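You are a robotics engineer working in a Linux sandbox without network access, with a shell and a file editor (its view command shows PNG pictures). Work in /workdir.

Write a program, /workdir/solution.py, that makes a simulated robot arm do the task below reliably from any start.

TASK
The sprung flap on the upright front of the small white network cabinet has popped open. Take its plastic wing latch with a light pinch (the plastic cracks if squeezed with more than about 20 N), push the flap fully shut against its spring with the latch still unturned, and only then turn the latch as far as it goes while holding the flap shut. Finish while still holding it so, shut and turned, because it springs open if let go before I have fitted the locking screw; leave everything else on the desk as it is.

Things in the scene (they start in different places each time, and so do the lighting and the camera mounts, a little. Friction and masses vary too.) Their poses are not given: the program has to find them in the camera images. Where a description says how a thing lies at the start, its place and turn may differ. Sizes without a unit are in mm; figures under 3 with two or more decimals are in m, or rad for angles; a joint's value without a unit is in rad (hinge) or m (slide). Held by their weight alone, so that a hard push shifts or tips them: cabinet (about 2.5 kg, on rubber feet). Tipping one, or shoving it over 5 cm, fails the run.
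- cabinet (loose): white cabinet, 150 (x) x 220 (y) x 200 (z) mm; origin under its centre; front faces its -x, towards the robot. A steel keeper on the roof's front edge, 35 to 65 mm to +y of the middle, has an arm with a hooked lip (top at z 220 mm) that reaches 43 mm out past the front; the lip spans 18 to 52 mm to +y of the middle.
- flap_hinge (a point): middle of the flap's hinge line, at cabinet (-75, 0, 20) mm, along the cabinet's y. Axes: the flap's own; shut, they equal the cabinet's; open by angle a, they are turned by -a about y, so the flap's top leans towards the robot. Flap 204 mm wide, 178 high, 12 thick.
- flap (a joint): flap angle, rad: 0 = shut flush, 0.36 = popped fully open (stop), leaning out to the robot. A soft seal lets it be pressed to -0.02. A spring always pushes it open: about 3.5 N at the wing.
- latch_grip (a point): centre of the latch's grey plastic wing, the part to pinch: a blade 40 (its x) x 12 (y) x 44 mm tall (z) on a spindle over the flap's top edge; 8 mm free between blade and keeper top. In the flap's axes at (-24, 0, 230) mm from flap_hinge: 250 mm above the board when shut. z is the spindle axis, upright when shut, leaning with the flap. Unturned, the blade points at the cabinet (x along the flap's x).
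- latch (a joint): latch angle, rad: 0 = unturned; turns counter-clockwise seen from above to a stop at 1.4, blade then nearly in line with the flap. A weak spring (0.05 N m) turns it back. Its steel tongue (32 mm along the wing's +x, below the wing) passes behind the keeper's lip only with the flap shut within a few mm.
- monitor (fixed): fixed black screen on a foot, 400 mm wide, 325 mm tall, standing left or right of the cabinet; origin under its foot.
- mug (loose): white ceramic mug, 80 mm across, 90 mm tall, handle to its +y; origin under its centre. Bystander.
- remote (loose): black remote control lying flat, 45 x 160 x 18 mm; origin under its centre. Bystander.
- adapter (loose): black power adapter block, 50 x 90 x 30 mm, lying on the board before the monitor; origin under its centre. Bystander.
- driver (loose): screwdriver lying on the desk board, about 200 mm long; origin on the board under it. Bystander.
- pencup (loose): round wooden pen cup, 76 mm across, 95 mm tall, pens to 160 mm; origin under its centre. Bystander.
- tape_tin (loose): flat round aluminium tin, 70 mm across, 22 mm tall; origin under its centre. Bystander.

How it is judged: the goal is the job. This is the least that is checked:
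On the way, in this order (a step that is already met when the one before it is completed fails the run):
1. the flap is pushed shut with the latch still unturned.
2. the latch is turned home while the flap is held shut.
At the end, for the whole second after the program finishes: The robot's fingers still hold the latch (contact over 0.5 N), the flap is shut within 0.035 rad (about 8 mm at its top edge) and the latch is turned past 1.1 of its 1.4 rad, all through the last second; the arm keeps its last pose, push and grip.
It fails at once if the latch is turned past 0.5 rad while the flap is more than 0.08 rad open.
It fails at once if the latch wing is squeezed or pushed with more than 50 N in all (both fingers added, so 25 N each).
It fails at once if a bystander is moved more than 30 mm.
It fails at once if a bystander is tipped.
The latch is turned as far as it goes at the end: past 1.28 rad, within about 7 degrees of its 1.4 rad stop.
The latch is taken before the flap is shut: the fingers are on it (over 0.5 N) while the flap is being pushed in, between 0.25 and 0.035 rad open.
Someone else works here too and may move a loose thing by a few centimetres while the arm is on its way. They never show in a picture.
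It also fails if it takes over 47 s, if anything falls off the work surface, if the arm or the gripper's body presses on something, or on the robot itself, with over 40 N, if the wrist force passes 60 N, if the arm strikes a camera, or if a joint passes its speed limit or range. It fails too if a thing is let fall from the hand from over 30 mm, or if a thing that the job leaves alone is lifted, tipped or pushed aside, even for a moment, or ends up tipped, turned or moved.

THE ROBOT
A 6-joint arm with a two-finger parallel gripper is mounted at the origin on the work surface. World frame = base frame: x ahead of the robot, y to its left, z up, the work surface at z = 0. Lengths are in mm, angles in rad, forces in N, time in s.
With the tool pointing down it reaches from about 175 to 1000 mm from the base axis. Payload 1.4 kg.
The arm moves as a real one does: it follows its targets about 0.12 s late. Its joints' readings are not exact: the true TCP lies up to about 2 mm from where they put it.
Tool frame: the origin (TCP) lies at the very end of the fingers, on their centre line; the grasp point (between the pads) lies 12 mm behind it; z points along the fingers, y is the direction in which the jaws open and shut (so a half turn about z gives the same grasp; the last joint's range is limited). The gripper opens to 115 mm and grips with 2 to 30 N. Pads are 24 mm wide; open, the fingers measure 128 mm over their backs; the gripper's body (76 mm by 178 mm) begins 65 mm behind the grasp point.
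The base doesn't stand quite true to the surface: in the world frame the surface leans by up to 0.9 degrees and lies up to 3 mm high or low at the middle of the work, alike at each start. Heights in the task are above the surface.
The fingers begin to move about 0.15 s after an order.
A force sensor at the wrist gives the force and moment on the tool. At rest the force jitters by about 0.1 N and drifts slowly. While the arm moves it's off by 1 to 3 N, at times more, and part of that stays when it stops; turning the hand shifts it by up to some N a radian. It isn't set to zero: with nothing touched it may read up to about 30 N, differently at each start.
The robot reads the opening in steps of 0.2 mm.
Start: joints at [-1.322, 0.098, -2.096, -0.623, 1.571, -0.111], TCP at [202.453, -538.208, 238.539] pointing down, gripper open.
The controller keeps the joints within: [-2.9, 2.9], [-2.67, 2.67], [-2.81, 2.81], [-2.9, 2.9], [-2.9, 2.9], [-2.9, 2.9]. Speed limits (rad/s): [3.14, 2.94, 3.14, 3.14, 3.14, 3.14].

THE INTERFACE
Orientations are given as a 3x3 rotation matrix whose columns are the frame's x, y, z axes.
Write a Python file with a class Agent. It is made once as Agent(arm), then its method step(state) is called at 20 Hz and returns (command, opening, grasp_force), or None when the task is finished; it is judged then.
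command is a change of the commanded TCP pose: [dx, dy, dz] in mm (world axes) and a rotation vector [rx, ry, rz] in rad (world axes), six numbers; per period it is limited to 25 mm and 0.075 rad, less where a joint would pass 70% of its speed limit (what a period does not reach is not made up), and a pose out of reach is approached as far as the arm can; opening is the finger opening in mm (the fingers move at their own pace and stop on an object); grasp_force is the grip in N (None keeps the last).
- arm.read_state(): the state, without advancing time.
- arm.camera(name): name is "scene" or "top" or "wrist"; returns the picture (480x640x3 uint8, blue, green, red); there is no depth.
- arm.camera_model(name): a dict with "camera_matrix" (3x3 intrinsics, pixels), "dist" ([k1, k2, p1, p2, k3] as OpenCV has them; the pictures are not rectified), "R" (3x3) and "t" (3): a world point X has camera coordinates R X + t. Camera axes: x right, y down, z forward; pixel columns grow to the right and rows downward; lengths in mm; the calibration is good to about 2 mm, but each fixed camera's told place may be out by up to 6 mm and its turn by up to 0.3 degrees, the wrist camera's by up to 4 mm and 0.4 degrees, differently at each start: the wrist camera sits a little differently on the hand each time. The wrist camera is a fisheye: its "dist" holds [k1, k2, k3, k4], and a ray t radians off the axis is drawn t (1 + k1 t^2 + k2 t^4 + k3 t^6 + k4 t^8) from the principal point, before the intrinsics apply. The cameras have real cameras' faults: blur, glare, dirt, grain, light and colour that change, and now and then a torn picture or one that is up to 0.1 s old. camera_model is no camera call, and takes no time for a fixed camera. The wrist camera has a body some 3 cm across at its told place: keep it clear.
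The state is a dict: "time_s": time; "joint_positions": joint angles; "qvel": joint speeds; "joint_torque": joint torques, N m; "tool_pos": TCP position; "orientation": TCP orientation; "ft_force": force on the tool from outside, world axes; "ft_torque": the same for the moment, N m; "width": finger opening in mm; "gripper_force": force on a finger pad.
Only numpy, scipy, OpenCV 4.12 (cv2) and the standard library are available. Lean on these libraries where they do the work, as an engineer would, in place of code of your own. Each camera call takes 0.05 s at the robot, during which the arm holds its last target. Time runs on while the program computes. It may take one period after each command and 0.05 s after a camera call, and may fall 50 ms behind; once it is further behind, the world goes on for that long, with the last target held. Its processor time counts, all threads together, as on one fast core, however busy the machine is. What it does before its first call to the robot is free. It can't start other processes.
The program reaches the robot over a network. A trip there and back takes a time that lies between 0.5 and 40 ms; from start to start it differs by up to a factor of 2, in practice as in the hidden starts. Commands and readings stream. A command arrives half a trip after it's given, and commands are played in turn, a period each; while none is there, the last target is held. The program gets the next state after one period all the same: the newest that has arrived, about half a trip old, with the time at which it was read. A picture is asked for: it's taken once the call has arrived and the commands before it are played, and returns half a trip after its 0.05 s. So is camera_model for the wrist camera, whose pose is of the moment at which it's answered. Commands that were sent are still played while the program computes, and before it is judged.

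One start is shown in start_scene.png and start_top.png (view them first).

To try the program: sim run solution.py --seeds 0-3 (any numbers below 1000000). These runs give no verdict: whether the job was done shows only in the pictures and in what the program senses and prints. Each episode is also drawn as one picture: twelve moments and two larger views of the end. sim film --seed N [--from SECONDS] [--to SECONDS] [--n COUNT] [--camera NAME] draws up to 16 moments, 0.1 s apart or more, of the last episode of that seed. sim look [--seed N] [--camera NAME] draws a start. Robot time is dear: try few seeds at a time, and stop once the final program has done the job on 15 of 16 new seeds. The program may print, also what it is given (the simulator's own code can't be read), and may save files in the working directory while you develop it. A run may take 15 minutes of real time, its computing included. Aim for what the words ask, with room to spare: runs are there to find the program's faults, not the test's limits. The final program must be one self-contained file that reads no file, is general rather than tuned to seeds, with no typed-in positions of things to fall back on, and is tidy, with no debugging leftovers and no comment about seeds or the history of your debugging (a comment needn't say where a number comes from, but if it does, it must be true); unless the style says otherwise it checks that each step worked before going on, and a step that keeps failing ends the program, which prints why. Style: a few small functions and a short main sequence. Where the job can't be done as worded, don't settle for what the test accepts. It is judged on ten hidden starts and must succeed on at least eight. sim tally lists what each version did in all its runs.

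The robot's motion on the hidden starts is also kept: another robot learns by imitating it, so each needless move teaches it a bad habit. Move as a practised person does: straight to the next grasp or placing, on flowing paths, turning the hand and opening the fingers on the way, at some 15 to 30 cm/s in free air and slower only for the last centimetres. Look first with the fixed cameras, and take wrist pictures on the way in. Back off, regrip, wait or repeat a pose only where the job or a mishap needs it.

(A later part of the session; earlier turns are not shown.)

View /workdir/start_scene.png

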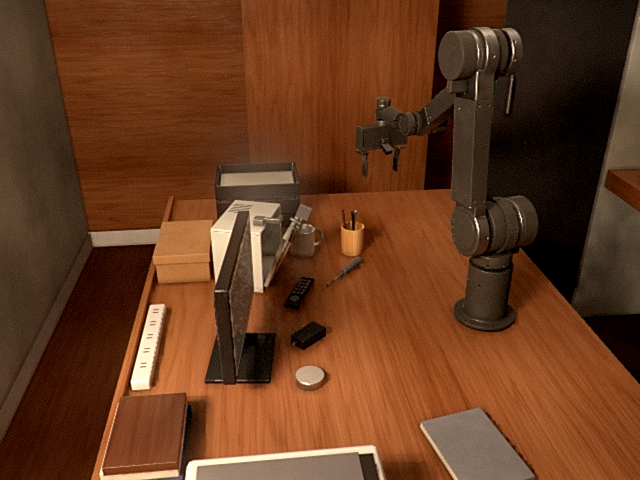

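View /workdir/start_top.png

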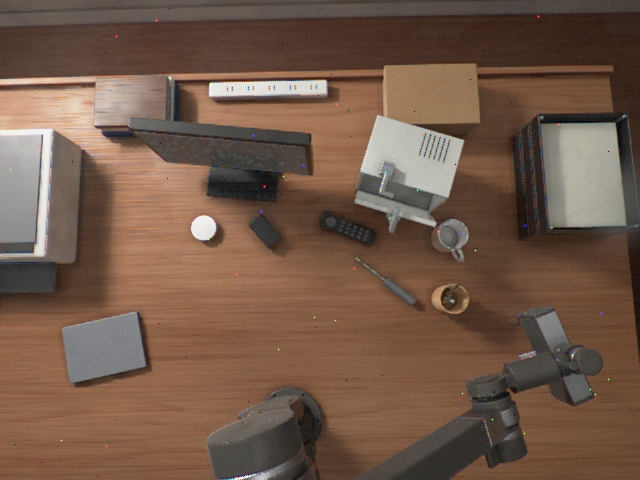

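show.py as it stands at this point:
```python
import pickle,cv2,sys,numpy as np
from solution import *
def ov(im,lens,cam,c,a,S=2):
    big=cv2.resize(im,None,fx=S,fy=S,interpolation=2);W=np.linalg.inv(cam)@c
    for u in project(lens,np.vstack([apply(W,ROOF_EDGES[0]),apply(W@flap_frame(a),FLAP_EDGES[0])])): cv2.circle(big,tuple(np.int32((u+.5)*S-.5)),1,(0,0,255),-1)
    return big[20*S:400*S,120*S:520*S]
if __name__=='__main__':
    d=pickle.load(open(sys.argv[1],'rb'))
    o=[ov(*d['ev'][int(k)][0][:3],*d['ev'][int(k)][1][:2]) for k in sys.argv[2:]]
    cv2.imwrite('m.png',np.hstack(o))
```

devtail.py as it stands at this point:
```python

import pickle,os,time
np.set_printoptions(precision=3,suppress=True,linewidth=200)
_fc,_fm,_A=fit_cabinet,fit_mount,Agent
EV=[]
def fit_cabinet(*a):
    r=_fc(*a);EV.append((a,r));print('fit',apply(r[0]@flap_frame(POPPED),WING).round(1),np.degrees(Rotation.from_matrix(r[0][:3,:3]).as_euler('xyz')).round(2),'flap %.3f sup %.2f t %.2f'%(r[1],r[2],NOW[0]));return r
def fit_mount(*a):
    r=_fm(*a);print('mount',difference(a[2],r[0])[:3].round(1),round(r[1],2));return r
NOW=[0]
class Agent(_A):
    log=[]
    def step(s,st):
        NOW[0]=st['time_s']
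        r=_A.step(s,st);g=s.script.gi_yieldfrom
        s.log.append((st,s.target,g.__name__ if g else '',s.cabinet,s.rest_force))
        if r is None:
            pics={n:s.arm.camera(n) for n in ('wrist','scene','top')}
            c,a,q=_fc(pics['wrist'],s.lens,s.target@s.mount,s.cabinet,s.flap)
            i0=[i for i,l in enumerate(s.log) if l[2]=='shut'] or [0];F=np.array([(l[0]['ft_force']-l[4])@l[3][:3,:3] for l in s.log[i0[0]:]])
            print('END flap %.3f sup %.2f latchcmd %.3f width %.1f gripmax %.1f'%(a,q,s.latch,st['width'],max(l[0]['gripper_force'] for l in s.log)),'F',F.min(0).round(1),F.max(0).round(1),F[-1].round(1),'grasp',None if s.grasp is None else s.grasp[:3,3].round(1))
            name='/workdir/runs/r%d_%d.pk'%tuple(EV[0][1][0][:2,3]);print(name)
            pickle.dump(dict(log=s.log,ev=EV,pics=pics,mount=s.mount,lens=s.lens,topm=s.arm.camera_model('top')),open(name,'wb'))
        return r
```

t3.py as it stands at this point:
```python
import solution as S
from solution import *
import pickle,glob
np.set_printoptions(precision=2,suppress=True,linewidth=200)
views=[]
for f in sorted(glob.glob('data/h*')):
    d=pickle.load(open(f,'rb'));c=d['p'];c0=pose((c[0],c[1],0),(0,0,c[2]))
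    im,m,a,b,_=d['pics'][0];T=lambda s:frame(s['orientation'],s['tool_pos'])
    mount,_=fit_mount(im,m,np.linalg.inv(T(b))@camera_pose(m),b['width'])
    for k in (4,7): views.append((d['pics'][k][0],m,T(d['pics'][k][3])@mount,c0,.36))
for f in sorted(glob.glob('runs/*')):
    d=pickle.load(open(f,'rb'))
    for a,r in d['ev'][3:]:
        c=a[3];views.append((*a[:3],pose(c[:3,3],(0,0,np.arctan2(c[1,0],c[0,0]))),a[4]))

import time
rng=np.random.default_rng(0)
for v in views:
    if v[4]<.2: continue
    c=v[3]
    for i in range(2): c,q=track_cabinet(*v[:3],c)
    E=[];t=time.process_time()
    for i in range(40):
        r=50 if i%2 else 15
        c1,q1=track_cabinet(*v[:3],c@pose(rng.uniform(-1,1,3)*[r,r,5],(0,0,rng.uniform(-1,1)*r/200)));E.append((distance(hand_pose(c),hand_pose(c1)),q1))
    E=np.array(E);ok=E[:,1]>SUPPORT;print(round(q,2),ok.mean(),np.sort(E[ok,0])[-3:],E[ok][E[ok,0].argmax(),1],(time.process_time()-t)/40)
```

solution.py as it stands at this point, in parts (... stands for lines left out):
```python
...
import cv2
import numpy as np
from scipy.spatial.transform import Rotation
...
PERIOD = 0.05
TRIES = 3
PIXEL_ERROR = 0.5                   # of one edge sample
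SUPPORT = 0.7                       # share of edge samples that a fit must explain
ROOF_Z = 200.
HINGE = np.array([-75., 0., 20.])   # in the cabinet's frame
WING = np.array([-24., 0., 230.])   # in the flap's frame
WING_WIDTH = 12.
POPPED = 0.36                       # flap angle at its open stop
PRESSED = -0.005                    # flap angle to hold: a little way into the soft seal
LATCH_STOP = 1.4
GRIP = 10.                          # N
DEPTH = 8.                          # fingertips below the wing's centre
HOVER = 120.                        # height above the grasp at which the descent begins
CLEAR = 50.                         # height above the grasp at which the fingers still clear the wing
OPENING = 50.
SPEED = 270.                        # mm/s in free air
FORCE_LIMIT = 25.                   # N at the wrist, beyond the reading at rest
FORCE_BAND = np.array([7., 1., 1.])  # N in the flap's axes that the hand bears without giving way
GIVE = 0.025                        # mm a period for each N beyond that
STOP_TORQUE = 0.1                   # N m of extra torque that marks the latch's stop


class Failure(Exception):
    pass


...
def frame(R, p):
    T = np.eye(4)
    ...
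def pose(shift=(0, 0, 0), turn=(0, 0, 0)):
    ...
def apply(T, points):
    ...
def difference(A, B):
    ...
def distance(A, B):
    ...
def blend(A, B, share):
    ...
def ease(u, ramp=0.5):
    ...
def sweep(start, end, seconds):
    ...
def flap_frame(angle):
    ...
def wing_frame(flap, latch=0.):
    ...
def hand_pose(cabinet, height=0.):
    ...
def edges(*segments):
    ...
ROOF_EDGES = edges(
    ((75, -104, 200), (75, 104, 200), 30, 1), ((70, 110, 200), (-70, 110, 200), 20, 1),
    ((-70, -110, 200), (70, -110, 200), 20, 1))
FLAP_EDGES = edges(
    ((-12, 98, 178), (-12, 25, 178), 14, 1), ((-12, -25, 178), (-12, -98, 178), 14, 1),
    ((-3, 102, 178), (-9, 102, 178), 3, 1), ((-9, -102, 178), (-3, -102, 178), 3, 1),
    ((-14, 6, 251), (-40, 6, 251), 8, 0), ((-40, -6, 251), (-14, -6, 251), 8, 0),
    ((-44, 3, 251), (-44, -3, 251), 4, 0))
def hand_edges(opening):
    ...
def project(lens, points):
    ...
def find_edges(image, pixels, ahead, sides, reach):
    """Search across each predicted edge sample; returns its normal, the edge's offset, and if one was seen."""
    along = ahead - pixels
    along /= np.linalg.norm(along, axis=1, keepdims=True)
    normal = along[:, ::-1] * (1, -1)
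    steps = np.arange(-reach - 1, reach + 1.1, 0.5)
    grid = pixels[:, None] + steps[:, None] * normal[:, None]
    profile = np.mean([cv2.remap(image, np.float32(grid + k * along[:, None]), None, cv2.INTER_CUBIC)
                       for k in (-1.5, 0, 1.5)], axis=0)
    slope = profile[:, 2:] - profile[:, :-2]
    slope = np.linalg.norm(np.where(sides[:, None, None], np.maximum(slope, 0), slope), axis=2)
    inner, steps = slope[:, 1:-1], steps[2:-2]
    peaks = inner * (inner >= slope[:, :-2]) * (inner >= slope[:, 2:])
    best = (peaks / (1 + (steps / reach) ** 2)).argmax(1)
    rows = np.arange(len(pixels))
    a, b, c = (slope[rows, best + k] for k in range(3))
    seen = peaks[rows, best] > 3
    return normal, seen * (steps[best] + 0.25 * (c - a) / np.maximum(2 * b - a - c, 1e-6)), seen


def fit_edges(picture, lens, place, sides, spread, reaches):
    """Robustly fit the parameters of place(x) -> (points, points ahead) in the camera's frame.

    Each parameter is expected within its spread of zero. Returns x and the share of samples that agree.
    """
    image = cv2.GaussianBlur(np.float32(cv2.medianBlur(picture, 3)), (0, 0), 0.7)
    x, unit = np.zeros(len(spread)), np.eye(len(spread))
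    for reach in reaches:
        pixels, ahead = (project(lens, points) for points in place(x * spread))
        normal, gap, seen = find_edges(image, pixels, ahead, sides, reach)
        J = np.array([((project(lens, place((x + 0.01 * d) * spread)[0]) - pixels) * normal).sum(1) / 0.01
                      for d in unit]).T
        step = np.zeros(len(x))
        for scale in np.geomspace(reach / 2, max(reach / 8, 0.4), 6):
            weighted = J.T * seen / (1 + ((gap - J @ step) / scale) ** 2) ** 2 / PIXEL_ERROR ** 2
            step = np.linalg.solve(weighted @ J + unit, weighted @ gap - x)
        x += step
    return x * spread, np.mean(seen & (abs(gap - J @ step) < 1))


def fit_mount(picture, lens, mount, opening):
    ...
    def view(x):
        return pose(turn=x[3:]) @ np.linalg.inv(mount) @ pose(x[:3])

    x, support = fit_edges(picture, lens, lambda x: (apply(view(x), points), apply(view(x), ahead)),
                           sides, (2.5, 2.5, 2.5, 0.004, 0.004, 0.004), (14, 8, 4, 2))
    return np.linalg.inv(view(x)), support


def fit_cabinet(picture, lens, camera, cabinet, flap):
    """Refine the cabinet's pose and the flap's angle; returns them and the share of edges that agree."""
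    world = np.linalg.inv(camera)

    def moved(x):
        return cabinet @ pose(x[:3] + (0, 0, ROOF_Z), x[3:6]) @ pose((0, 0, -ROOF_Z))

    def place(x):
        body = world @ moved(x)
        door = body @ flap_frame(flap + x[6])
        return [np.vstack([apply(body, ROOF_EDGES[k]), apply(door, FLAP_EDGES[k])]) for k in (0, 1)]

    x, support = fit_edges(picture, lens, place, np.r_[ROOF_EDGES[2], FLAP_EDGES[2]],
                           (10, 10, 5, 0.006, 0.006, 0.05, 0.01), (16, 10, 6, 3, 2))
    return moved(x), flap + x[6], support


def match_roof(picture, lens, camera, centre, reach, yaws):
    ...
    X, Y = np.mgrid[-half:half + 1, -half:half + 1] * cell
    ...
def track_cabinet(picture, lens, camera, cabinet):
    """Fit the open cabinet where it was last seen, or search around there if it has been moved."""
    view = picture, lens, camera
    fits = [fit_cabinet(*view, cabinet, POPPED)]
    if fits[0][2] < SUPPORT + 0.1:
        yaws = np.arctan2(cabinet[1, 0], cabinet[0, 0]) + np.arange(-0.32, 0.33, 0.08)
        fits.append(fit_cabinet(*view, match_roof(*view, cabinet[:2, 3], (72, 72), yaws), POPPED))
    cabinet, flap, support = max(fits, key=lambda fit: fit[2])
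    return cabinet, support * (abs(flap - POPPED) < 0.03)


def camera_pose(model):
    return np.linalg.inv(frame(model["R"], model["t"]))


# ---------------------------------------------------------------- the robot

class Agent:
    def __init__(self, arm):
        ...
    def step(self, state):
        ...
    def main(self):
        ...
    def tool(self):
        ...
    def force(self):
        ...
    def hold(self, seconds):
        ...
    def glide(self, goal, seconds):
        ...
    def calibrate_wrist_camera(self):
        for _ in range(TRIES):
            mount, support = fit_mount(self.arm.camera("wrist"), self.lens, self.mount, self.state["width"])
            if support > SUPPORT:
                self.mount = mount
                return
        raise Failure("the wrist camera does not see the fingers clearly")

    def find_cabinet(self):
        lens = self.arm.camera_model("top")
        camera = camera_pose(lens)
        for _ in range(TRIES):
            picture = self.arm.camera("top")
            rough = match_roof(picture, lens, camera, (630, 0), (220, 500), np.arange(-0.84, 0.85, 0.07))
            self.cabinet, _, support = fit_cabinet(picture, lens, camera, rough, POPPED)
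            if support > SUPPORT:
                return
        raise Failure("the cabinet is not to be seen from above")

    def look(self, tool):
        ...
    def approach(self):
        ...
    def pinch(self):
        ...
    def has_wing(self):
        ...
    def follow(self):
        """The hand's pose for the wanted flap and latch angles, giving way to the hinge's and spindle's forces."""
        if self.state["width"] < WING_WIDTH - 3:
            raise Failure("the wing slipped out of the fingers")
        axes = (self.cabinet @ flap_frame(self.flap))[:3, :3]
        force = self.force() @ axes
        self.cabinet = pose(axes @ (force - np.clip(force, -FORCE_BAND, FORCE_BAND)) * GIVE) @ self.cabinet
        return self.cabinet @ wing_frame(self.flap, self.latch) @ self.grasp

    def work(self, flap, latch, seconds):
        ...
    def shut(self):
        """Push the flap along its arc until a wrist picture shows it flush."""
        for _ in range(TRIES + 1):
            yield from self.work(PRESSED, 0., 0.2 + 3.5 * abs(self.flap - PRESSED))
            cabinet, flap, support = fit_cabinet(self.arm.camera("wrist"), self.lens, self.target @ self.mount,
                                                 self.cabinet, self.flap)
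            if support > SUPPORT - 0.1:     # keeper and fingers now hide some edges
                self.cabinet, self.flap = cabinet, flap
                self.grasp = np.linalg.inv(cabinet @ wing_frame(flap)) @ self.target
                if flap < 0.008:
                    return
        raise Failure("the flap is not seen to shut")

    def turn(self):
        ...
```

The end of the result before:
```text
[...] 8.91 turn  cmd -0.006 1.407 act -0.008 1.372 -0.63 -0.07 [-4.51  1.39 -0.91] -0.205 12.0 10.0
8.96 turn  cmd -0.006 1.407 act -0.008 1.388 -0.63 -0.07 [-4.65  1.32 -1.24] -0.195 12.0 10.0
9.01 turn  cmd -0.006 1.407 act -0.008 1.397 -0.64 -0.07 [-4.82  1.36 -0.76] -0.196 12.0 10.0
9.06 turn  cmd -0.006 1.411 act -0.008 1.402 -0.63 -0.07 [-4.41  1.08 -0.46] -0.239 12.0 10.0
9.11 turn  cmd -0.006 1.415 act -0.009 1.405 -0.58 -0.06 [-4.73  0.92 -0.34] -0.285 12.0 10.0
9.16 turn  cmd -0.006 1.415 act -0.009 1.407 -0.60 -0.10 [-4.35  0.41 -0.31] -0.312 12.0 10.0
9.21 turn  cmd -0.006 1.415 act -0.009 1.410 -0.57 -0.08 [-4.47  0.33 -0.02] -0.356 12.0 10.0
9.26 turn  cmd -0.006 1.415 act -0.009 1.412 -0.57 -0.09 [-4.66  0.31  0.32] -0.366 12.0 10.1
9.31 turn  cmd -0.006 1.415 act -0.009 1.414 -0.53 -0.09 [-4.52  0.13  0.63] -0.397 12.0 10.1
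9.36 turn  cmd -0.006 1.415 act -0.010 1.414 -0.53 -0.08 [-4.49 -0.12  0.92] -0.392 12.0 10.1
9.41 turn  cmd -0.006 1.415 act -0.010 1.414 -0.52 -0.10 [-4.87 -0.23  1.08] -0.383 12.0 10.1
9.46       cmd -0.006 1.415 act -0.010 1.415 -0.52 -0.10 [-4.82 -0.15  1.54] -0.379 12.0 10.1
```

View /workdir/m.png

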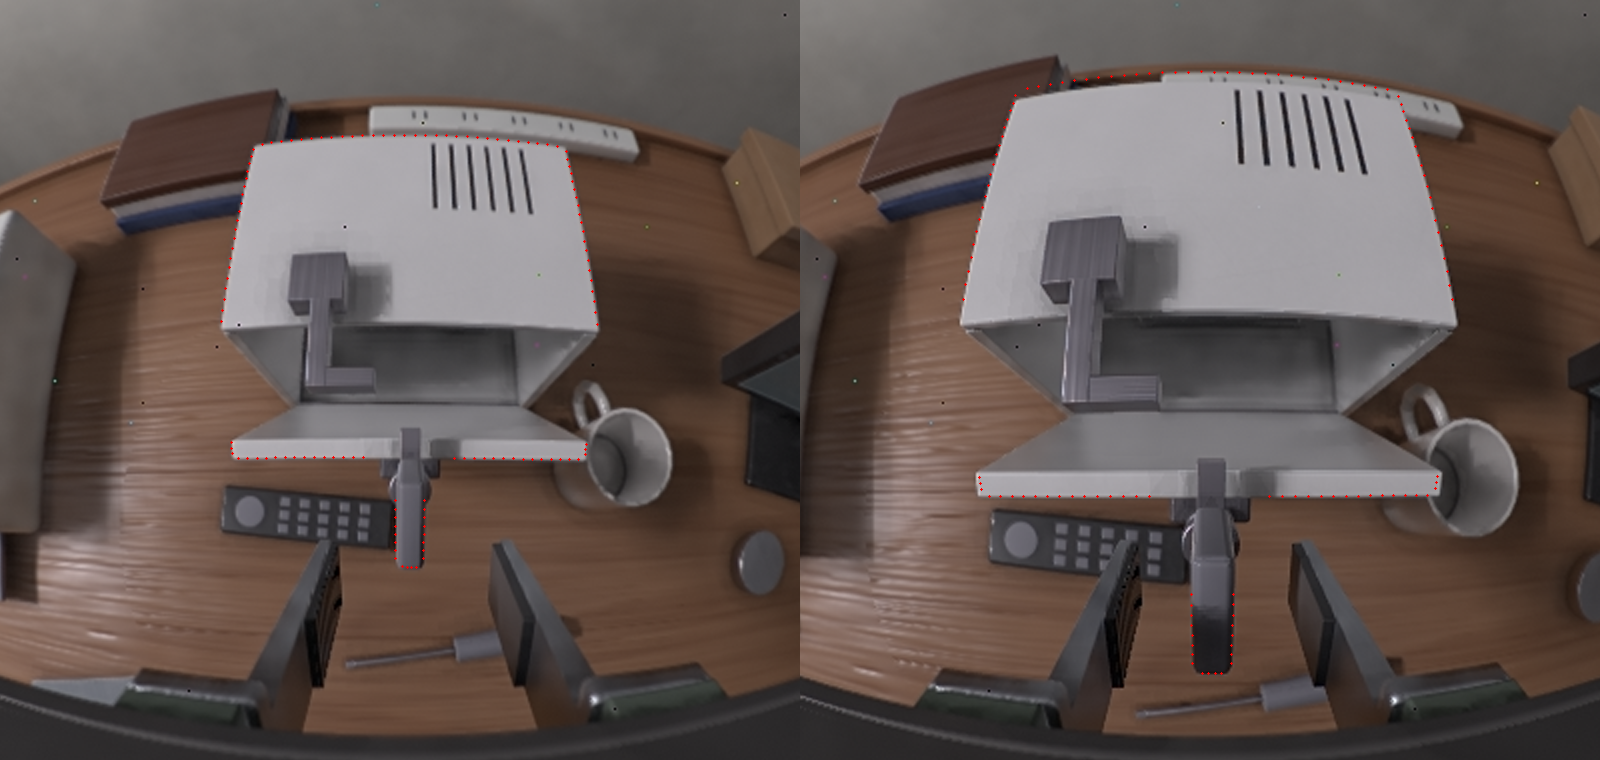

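```bash
cd /workdir; python3 - <<'E'
s=open('solution.py').read()
s=s.replace("best = (peaks / (1 + (steps / reach) ** 2)).argmax(1)","best = (np.sqrt(peaks) / (1 + (steps / reach) ** 2)).argmax(1)")
s=s.replace("def fit_cabinet(picture, lens, camera, cabinet, flap):","def fit_cabinet(picture, lens, camera, cabinet, reaches, flap=POPPED, flap_spread=0.001):")
s=s.replace("0.05, 0.01), (16, 10, 6, 3, 2))","0.05, flap_spread), reaches)")
i=s.index("    fits = [fit_cab");j=s.index("def camera_pose")
s=s[:i]+'''    fits = [fit_cabinet(*view, cabinet, (10, 5, 3, 2))]
    if fits[0][2] < SUPPORT + 0.1:
        yaws = np.arctan2(cabinet[1, 0], cabinet[0, 0]) + np.arange(-0.32, 0.33, 0.08)
        rough = match_roof(*view, cabinet[:2, 3], (72, 72), yaws)
        fits.append(fit_cabinet(*view, rough, (20, 12, 8, 5, 3, 2)))
    cabinet, _, support = max(fits, key=lambda fit: fit[2])
    return cabinet, support


'''+s[j:]
s=s.replace("camera, rough, POPPED)","camera, rough, (5, 3, 2))")
s=s.replace("self.cabinet, self.flap)\n            if support","self.cabinet, (5, 3, 2), self.flap, 0.01)\n            if support")
s=s.replace('''FORCE_BAND = np.array([7., 1., 1.])  # N in the flap's axes that the hand bears without giving way
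GIVE = 0.025                        # mm a period for each N beyond that
''','''BORNE = (-7, -1, -0.5), (1, 1, 2)   # N in the flap's axes that the hand bears without giving way
GIVE = 0.02                         # mm a period for each N beyond that
''')
s=s.replace('''        self.cabinet = pose(axes @ (force - np.clip(force, -FORCE_BAND, FORCE_BAND)) * GIVE) @ self.cabinet
''','''        excess = np.clip(force - np.clip(force, *BORNE), -3, 3)
        self.cabinet = pose(axes @ excess * GIVE) @ self.cabinet
''')
open('solution.py','w').write(s)
s=open('devtail.py').read()
s=s.replace("s.cabinet,s.flap)","s.cabinet,(4,3,2),s.flap,.01)")
open('devtail.py','w').write(s)
s=open('t3.py').read()
s=s.replace("(0,0,np.arctan2(c[1,0],c[0,0]))),a[4]))","(0,0,np.arctan2(c[1,0],c[0,0]))),r[1]))").replace("d['ev'][3:]","d['ev'][2:4]").replace("range(40)","range(24)").replace("/40","/24")
open('t3.py','w').write(s)
E
OPENBLAS_NUM_THREADS=1 python3 t3.py
cat > t4.py <<'E'
from show import *
import glob
np.set_printoptions(precision=2,suppress=True,linewidth=200)
o=[]
for f in sorted(glob.glob('runs/*')):
    d=pickle.load(open(f,'rb'));st,T,_,c,_=d['log'][-1]
    c2,a,q=fit_cabinet(d['pics']['wrist'],d['lens'],T@d['mount'],c,(4,3,2),-.005,.01);print(f,difference(c,c2)[:3],a,q);o.append(ov(d['pics']['wrist'],d['lens'],T@d['mount'],c2,a))
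cv2.imwrite('m.png',np.vstack([np.hstack(o[:2]),np.hstack(o[2:4])]))
for f in sorted(glob.glob('data/g*')):
    d=pickle.load(open(f,'rb'));m=d['top_m'];cam=camera_pose(m);st=d['st'];w=d['wrist_m']
    for p,wi in zip(d['top'],d['wrist']):
        c,_,q=fit_cabinet(p,m,cam,match_roof(p,m,cam,(630,0),(220,500),np.arange(-.84,.85,.07)),(5,3,2))
        M=np.linalg.inv(frame(st['orientation'],st['tool_pos']))@camera_pose(w);M2,q2=fit_mount(wi,w,M,st['width'])
        print(hand_pose(c)[:3,3],round(q,2),difference(M,M2)[:3],round(q2,2),end=' | ')
    print()
E
python3 t4.py
```

View /workdir/m.png

```text
0.98 1.0 [0.62 0.62 1.09] 0.8145161290322581 0.05443747245833333
0.99 1.0 [0.5  0.51 1.69] 0.9354838709677419 0.06131062837499999
0.96 1.0 [1.3  1.31 1.32] 0.9435483870967742 0.055803944124999984
0.97 0.9583333333333334 [0.5  0.51 0.51] 0.967741935483871 0.06999822720833333
0.9 1.0 [0.4  0.4  0.41] 0.8790322580645161 0.07240551816666663
0.82 0.8333333333333334 [0.33 0.33 0.33] 0.8145161290322581 0.08096654416666671
0.96 1.0 [0.35 0.35 0.36] 0.9596774193548387 0.06346156349999998
0.93 0.9166666666666666 [0.17 0.17 0.18] 0.9193548387096774 0.06839586224999998
0.99 1.0 [0.63 0.64 0.64] 0.9919354838709677 0.05892646695833329
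1.0 1.0 [0.44 0.44 0.44] 1.0 0.07265650966666663
1.0 1.0 [1.06 1.06 1.07] 1.0 0.05936068674999998
0.96 1.0 [0.77 0.77 0.77] 0.9596774193548387 0.06765810029166675
0.84 1.0 [0.56 0.56 0.56] 0.8306451612903226 0.06379914983333339
0.9 0.75 [0.37 0.37 0.37] 0.8951612903225806 0.074529178125
0.93 1.0 [0.29 0.29 1.67] 0.8467741935483871 0.07401795583333337
0.9 0.9583333333333334 [0.21 0.21 2.12] 0.8467741935483871 0.06454268395833325
runs/r632_172.pk [-0.72  1.62 -0.65] -0.00019907433402351331 0.5887096774193549
runs/r644_-162.pk [ 2.76 -1.9   0.97] -0.002539060619259573 0.6451612903225806
runs/r682_195.pk [-1.01 -0.9   0.64] -0.011712612249885773 0.6290322580645161
runs/r710_106.pk [-0.75 -0.62  0.18] -0.010994552389433952 0.6693548387096774
[ 486.5  -235.56  217.22] 0.92 [1.57 2.72 1.32] 1.0 | [ 486.49 -235.54  217.25] 0.93 [1.6  2.71 1.31] 0.99 | 
[473.17 198.74 214.14] 0.97 [ 2.46  2.27 -1.03] 1.0 | [473.16 198.73 214.16] 0.97 [ 2.46  2.26 -1.02] 1.0 | 
[ 441.66 -278.14  216.84] 0.79 [-1.41  0.42  3.22] 0.96 | [ 441.64 -278.09  216.91] 0.81 [-1.4   0.39  3.21] 0.97 | 
[409.49 199.1  221.56] 0.94 [ 3.19 -0.59 -0.43] 0.97 | [408.67 198.89 223.44] 0.97 [ 3.17 -0.59 -0.45] 0.97 | 
[ 433.78 -302.64  219.25] 0.9 [ 0.6  -1.51  2.85] 0.99 | [ 433.77 -302.55  219.39] 0.91 [ 0.61 -1.49  2.86] 0.99 | 
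[515.21 247.16 215.48] 0.94 [ 2.15 -1.45  1.94] 0.99 | [515.22 247.16 215.39] 0.94 [ 2.14 -1.55  1.96] 0.99 | 
[509.12 320.66 207.65] 0.9 [-0.73 -0.01 -2.34] 0.99 | [509.14 320.66 207.52] 0.9 [-0.75 -0.03 -2.35] 0.99 | 
[457.74 174.85 215.18] 0.94 [-0.24 -0.12  2.41] 1.0 | [457.69 174.84 215.21] 0.94 [-0.25 -0.11  2.41] 1.0 | 
[556.29 188.34 216.83] 0.94 [ 3.02 -0.09  0.26] 0.94 | [556.44 188.4  216.63] 0.94 [ 3.02 -0.13  0.26] 0.93 | 
[ 411.68 -328.4   218.  ] 0.89 [-2.52 -0.68 -0.95] 0.94 | [ 411.66 -328.33  218.14] 0.9 [-2.53 -0.7  -0.95] 0.94 | 
[492.34 214.33 213.12] 0.94 [-0.01 -0.82  3.53] 0.98 | [492.32 214.39 212.93] 0.94 [ 0.07 -0.87  3.54] 0.98 | 
[ 483.47 -125.85  214.93] 0.96 [-0.16  1.34  1.55] 1.0 | [ 483.47 -125.86  215.  ] 0.97 [-0.16  1.35  1.56] 0.99 | 
[485.08 228.29 213.98] 0.98 [0.94 1.7  1.62] 1.0 | [485.04 228.21 214.16] 0.98 [0.93 1.73 1.62] 1.0 | 
[ 509.26 -195.75  222.29] 0.93 [ 0.49 -1.08  2.03] 0.99 | [ 509.12 -195.93  222.92] 0.94 [ 0.47 -1.13  2.03] 0.98 |
```

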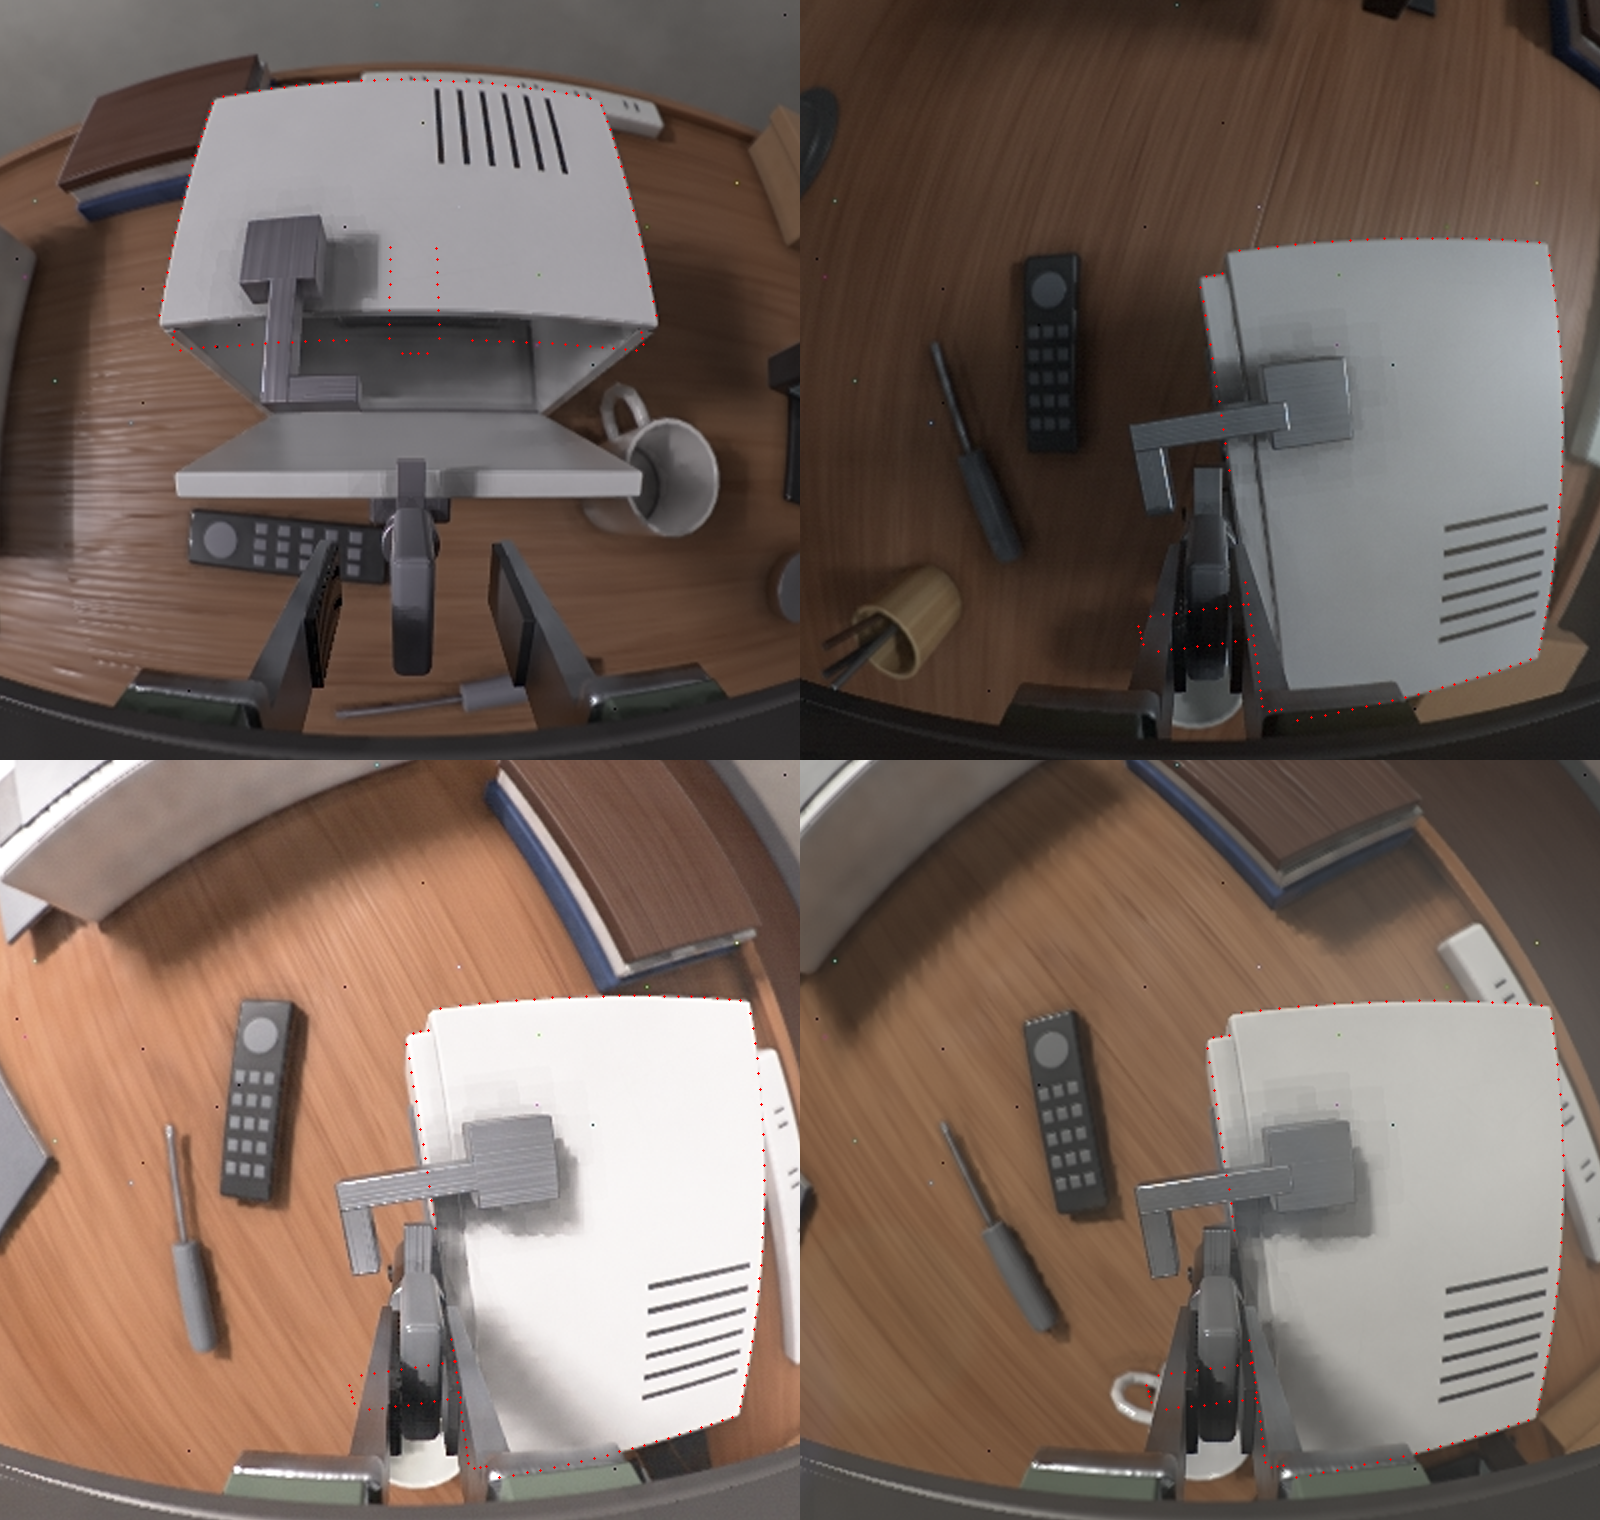

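```bash
cd /workdir; python3 - <<'E'
s=open('solution.py').read()
s=s.replace("def fit_cabinet(picture, lens, camera, cabinet, reaches, flap=POPPED, flap_spread=0.001):","def fit_cabinet(picture, lens, camera, cabinet, reaches, flap=POPPED, flap_spread=0.001, height_spread=5.):")
s=s.replace("(10, 10, 5, 0.006","(10, 10, height_spread, 0.006")
s=s.replace("camera, rough, (5, 3, 2))","camera, rough, (5, 3, 2), height_spread=0.5)")
s=s.replace("if support > SUPPORT - 0.1:     # keeper and fingers now hide some edges","if support > SUPPORT:")
open('solution.py','w').write(s)
s=open('t3.py').read()
s=s.replace("E.append((","(q1<=SUPPORT) and print('  miss',round(q1,2),difference(c,LAST[0]),difference(c,c1));E.append((").replace("rng=","LAST=[0];mr=S.match_roof\ndef mr2(*a):\n    LAST[0]=mr(*a);return LAST[0]\nS.match_roof=mr2\nrng=")
open('t3.py','w').write(s)
s=open('devtail.py').read()
s=s.replace("def fit_cabinet(*a):\n    r=_fc(*a)","def fit_cabinet(*a,**k):\n    r=_fc(*a,**k)")
open('devtail.py','w').write(s)
E
OPENBLAS_NUM_THREADS=1 python3 t3.py
```

```text
0.98 1.0 [0.62 0.62 1.09] 0.8145161290322581 0.05093509475
0.99 1.0 [0.5  0.51 1.69] 0.9354838709677419 0.057782260208333325
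0.96 1.0 [1.3  1.31 1.32] 0.9435483870967742 0.04899286791666668
  miss 0.49 [-5.23 -1.5   8.12  0.01 -0.02  0.04] [-3.15  0.13  1.95  0.02  0.01  0.04]
0.97 0.9583333333333334 [0.5  0.51 0.51] 0.967741935483871 0.05640159620833333
0.9 1.0 [0.4  0.4  0.41] 0.8790322580645161 0.053993443083333315
  miss 0.56 [-5.03  6.16  5.04  0.01 -0.01 -0.04] [ 0.11 -0.92  0.03 -0.01 -0.   -0.02]
  miss 0.38 [-2.73  5.92  5.04  0.01 -0.01 -0.05] [ 1.61  0.3  -0.85  0.02 -0.01  0.04]
  miss 0.35 [-5.8   6.25  5.04  0.01 -0.01 -0.05] [-0.29  3.4  -0.63  0.   -0.01 -0.05]
  miss 0.66 [-4.88  4.19  5.04  0.01 -0.01 -0.05] [ 0.36  0.55 -0.04  0.   -0.   -0.  ]
0.82 0.8333333333333334 [0.33 0.33 0.33] 0.8145161290322581 0.06012251945833332
0.96 1.0 [0.35 0.35 0.36] 0.9596774193548387 0.043442944208333355
  miss 0.52 [ 0.4   3.27  5.27  0.01 -0.01  0.05] [ 2.15  1.93 -0.68  0.03 -0.02  0.04]
  miss 0.52 [-0.3   2.87  5.27  0.01 -0.01  0.04] [ 2.23  1.79 -0.75  0.03 -0.02  0.04]
0.93 0.9166666666666666 [0.17 0.17 0.18] 0.9193548387096774 0.05352201179166668
0.99 1.0 [0.63 0.64 0.64] 0.9919354838709677 0.048273797875
1.0 1.0 [0.44 0.44 0.44] 1.0 0.0648662999166667
1.0 1.0 [1.06 1.06 1.07] 1.0 0.05368230608333335
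0.96 1.0 [0.77 0.77 0.77] 0.9596774193548387 0.06036802550000001
0.84 1.0 [0.56 0.56 0.56] 0.8306451612903226 0.05826177804166669
  miss 0.52 [-3.27  0.46  7.07  0.01 -0.01  0.06] [ 3.11  0.46 -1.09  0.02 -0.01  0.04]
  miss 0.48 [-2.08  1.03  7.07  0.01 -0.01  0.09] [ 3.1   0.41 -1.05  0.02 -0.01  0.04]
  miss 0.52 [-2.04  3.17  7.07  0.01 -0.01  0.05] [ 3.07  0.47 -1.07  0.02 -0.01  0.04]
  miss 0.53 [-3.32  0.13  7.07  0.01 -0.01  0.05] [ 2.89  0.62 -1.03  0.02 -0.01  0.04]
  miss 0.49 [-1.01  0.28  7.07  0.01 -0.01  0.03] [ 2.95  0.47 -1.01  0.02 -0.01  0.04]
  miss 0.5 [-4.45  1.23  7.07  0.01 -0.01  0.04] [ 3.04  0.4  -1.07  0.02 -0.01  0.04]
0.9 0.75 [0.37 0.37 0.37] 0.8951612903225806 0.06619041104166667
0.93 1.0 [0.29 0.29 1.67] 0.8467741935483871 0.06456109529166658
  miss 0.53 [-6.92  5.08  7.13  0.01 -0.01  0.04] [ 1.95  1.76  0.08  0.02 -0.02  0.04]
0.9 0.9583333333333334 [0.21 0.21 2.12] 0.8467741935483871 0.058617404291666585
```

```bash
cd /workdir; sed -i 's|np.geomspace(reach / 2, max(reach / 8, 0.4), 6)|np.geomspace(reach, reach / 4, 6)|' solution.py; OPENBLAS_NUM_THREADS=1 python3 t3.py;  sed -i 's|np.arange(-0.32, 0.33, 0.08)|np.arange(-0.35, 0.36, 0.05)|; s|(20, 12, 8, 5, 3, 2)|(16, 16, 8, 8, 4, 2)|' solution.py; echo; OPENBLAS_NUM_THREADS=1 python3 t3.py
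```

```text
0.98 1.0 [0.61 0.62 1.35] 0.9354838709677419 0.05092012441666666
0.99 1.0 [0.45 0.7  2.62] 0.8387096774193549 0.055069115
0.97 1.0 [1.18 1.18 1.18] 0.9435483870967742 0.051069316458333326
  miss 0.56 [-5.23 -1.5   8.15  0.01 -0.02  0.04] [ 0.31  3.96  0.34  0.04 -0.01  0.04]
  miss 0.56 [-2.93 -2.57  8.15  0.01 -0.02  0.03] [ 0.32  3.95  0.33  0.04 -0.01  0.04]
0.97 0.9166666666666666 [0.46 0.46 0.46] 0.967741935483871 0.056003793083333364
0.9 1.0 [0.66 0.7  0.77] 0.8548387096774194 0.05271116662500001
  miss 0.58 [-5.05  6.15  5.06  0.01 -0.01 -0.04] [ 0.67 -1.9  -0.1  -0.02 -0.01 -0.02]
  miss 0.46 [-2.73  5.92  5.06  0.01 -0.01 -0.05] [ 2.07  2.38 -1.31  0.03 -0.01  0.04]
  miss 0.41 [-5.81  6.25  5.06  0.01 -0.01 -0.05] [-1.89 -0.46  1.41 -0.02  0.   -0.04]
  miss 0.41 [-4.88  4.19  5.06  0.01 -0.01 -0.05] [-1.83 -0.5   1.32 -0.02  0.   -0.04]
0.82 0.8333333333333334 [0.3 0.3 0.3] 0.8145161290322581 0.06478464304166669
0.96 1.0 [0.35 0.35 0.37] 0.9032258064516129 0.04310884229166664
  miss 0.53 [ 0.39  3.28  5.28  0.01 -0.01  0.05] [ 2.75  2.03 -0.89  0.03 -0.02  0.04]
  miss 0.53 [-0.3   2.87  5.28  0.01 -0.01  0.04] [ 2.34  2.31 -0.68  0.03 -0.02  0.04]
0.93 0.9166666666666666 [0.18 0.18 0.18] 0.9274193548387096 0.06529308629166668
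0.99 1.0 [0.57 0.58 0.58] 0.9919354838709677 0.047698539124999995
  miss 0.69 [-0.21 -0.73  7.93  0.01 -0.02  0.03] [ 1.69  2.42 -0.35  0.02 -0.01  0.  ]
  miss 0.69 [-4.28  0.25  7.93  0.01 -0.02  0.05] [ 1.66  2.47 -0.35  0.02 -0.01  0.  ]
  miss 0.69 [-1.92  3.89  7.93  0.01 -0.02  0.07] [ 1.68  2.36 -0.38  0.02 -0.01  0.  ]
  miss 0.69 [-4.24  1.47  7.93  0.01 -0.02  0.03] [ 1.69  2.38 -0.37  0.02 -0.01  0.  ]
  miss 0.69 [-3.61 -0.57  7.93  0.01 -0.02  0.04] [ 1.71  2.37 -0.36  0.02 -0.01  0.  ]
  miss 0.69 [-3.75  4.32  7.93  0.01 -0.02  0.08] [ 1.7   2.39 -0.37  0.02 -0.01  0.  ]
  miss 0.69 [-4.2   0.01  7.93  0.01 -0.02  0.03] [ 1.68  2.37 -0.37  0.02 -0.01  0.  ]
  miss 0.69 [-0.03 -0.5   7.93  0.01 -0.02  0.05] [ 1.68  2.44 -0.37  0.02 -0.01  0.  ]
1.0 0.6666666666666666 [0.37 0.37 0.37] 1.0 0.06764156933333328
1.0 1.0 [0.88 0.88 0.88] 1.0 0.04886837712500003
0.96 1.0 [0.61 0.61 0.61] 0.9596774193548387 0.07454418283333338
0.83 1.0 [0.59 0.59 0.59] 0.8306451612903226 0.07521036529166676
  miss 0.55 [-3.26  0.46  7.07  0.01 -0.01  0.06] [ 2.04  1.84 -0.85  0.03 -0.01  0.04]
  miss 0.56 [-2.09  1.02  7.07  0.01 -0.01  0.09] [ 2.1   1.83 -0.88  0.03 -0.01  0.04]
  miss 0.52 [-2.04  3.16  7.07  0.01 -0.01  0.05] [-2.21  5.41  3.63  0.02 -0.02  0.04]
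  miss 0.55 [-3.32  0.13  7.07  0.01 -0.01  0.05] [ 1.87  1.89 -0.77  0.03 -0.01  0.04]
  miss 0.52 [-4.45  1.24  7.07  0.01 -0.01  0.04] [ 2.1   1.88 -0.89  0.03 -0.01  0.04]
0.9 0.7916666666666666 [0.24 0.24 0.25] 0.8951612903225806 0.06782574958333336
0.93 1.0 [0.26 0.26 0.27] 0.9274193548387096 0.06612274191666663
  miss 0.53 [-7.25  1.81  7.13  0.01 -0.01  0.03] [ 2.85  1.4  -1.04  0.02 -0.02  0.03]
  miss 0.54 [-6.92  5.08  7.13  0.01 -0.01  0.04] [ 2.92  1.35 -1.12  0.02 -0.02  0.03]
  miss 0.54 [-3.93  3.4   7.13  0.01 -0.01  0.04] [ 3.06  1.28 -1.15  0.02 -0.02  0.03]
  miss 0.52 [-2.51  2.92  7.13  0.01 -0.01  0.04] [ 2.88  1.42 -1.09  0.02 -0.02  0.03]
  miss 0.54 [-4.39  1.49  7.13  0.01 -0.01  0.03] [ 2.81  1.48 -1.    0.02 -0.02  0.03]
0.9 0.7916666666666666 [0.21 0.21 0.21] 0.8951612903225806 0.060633610041666675

0.98 1.0 [0.58 0.58 1.35] 0.9354838709677419 0.06654516075
0.99 1.0 [0.45 0.7  2.62] 0.8387096774193549 0.07092891354166668
0.97 1.0 [1.26 1.26 1.26] 0.9516129032258065 0.06835777804166669
0.97 1.0 [0.45 0.45 0.45] 0.967741935483871 0.07480597795833333
0.9 1.0 [0.66 0.7  0.77] 0.8548387096774194 0.07975778379166665
0.82 1.0 [0.29 0.29 0.29] 0.8145161290322581 0.08556292329166666
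0.96 1.0 [0.37 0.37 0.38] 0.9596774193548387 0.04941696566666668
0.93 1.0 [0.2  0.21 0.21] 0.9193548387096774 0.07517081120833335
0.99 1.0 [0.6  0.6  0.61] 0.9919354838709677 0.05976392699999996
  miss 0.65 [-0.21 -0.73  7.93  0.01 -0.02  0.03] [ 1.79  3.8  -0.18  0.03 -0.01  0.01]
  miss 0.66 [-4.28  0.25  7.93  0.01 -0.02  0.03] [ 1.76  3.62 -0.21  0.03 -0.01  0.  ]
  miss 0.65 [-1.95 -0.71  7.93  0.01 -0.02  0.04] [ 1.81  3.87 -0.17  0.03 -0.01  0.01]
  miss 0.65 [-4.24  1.47  7.93  0.01 -0.02  0.04] [ 1.8   3.81 -0.18  0.03 -0.01  0.01]
  miss 0.65 [-3.61 -0.57  7.93  0.01 -0.02  0.04] [ 1.81  3.9  -0.17  0.03 -0.01  0.01]
  miss 0.65 [-3.75  4.32  7.93  0.01 -0.02  0.07] [ 1.8   3.75 -0.18  0.03 -0.01  0.01]
  miss 0.65 [-3.93  1.78  7.93  0.01 -0.02  0.05] [ 1.83  3.8  -0.18  0.03 -0.01  0.01]
  miss 0.65 [-2.58  1.91  7.93  0.01 -0.02  0.06] [ 1.82  3.82 -0.16  0.03 -0.01  0.01]
  miss 0.65 [-5.07  3.09  7.93  0.01 -0.02  0.07] [ 1.73  3.72 -0.18  0.03 -0.01  0.01]
  miss 0.65 [ 0.92 -1.05  7.93  0.01 -0.02  0.02] [ 1.79  3.82 -0.18  0.03 -0.01  0.01]
  miss 0.65 [-4.2   0.01  7.93  0.01 -0.02  0.03] [ 1.81  3.87 -0.16  0.03 -0.01  0.01]
  miss 0.65 [-1.41  1.52  7.93  0.01 -0.02  0.05] [ 1.8   3.85 -0.18  0.03 -0.01  0.01]
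1.0 0.5 [0.36 0.36 0.36] 1.0 0.08922619258333331
1.0 1.0 [0.89 0.89 0.9 ] 1.0 0.06727307791666674
0.96 1.0 [0.61 0.62 0.62] 0.9596774193548387 0.08557003570833333
0.83 1.0 [0.6 0.6 0.6] 0.8306451612903226 0.07479936008333343
  miss 0.53 [-4.39  2.1   7.07  0.01 -0.01  0.05] [ 1.85  1.8  -0.62  0.03 -0.01  0.04]
  miss 0.53 [-1.15  3.1   7.07  0.01 -0.01  0.07] [ 2.02  1.77 -0.7   0.03 -0.01  0.04]
  miss 0.52 [-3.26  0.46  7.07  0.01 -0.01  0.04] [ 2.08  1.6  -0.7   0.02 -0.01  0.04]
  miss 0.53 [-4.09  4.52  7.07  0.01 -0.01  0.05] [ 2.05  1.82 -0.75  0.03 -0.01  0.04]
  miss 0.53 [-2.17  1.38  7.07  0.01 -0.01  0.06] [ 2.24  1.77 -0.85  0.03 -0.01  0.04]
  miss 0.52 [-2.09  1.02  7.07  0.01 -0.01  0.05] [ 2.26  1.54 -0.78  0.02 -0.01  0.04]
  miss 0.51 [-3.57  1.82  7.07  0.01 -0.01  0.06] [ 2.05  1.64 -0.66  0.02 -0.01  0.04]
  miss 0.53 [-4.97  4.14  7.07  0.01 -0.01  0.04] [ 2.06  1.83 -0.77  0.03 -0.01  0.04]
  miss 0.52 [-3.34  1.95  7.07  0.01 -0.01  0.05] [ 2.09  1.82 -0.79  0.03 -0.01  0.04]
  miss 0.51 [-3.6   4.85  7.07  0.01 -0.01  0.05] [ 2.08  1.64 -0.68  0.02 -0.01  0.04]
  miss 0.52 [-3.12  0.14  7.07  0.01 -0.01  0.03] [ 1.6   2.15 -0.66  0.03 -0.01  0.04]
  miss 0.52 [-4.95  0.6   7.07  0.01 -0.01  0.04] [ 2.07  1.86 -0.79  0.03 -0.01  0.04]
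0.9 0.5 [0.24 0.24 0.25] 0.8870967741935484 0.089820847875
0.93 1.0 [0.27 0.28 0.28] 0.9274193548387096 0.0877694513750001
  miss 0.55 [-6.03  1.83  7.13  0.01 -0.01  0.03] [ 2.91  1.55 -1.02  0.02 -0.02  0.03]
  miss 0.55 [-7.04  2.6   7.13  0.01 -0.01  0.03] [ 3.18  1.44 -1.13  0.02 -0.02  0.03]
  miss 0.56 [-5.57  2.67  7.13  0.01 -0.01  0.04] [ 3.12  1.47 -1.12  0.02 -0.02  0.03]
  miss 0.62 [-5.31  1.43  7.13  0.01 -0.01  0.04] [ 2.28  0.68 -0.83  0.01 -0.01  0.02]
0.9 0.8333333333333334 [0.21 0.21 0.21] 0.8951612903225806 0.08176943195833337
```

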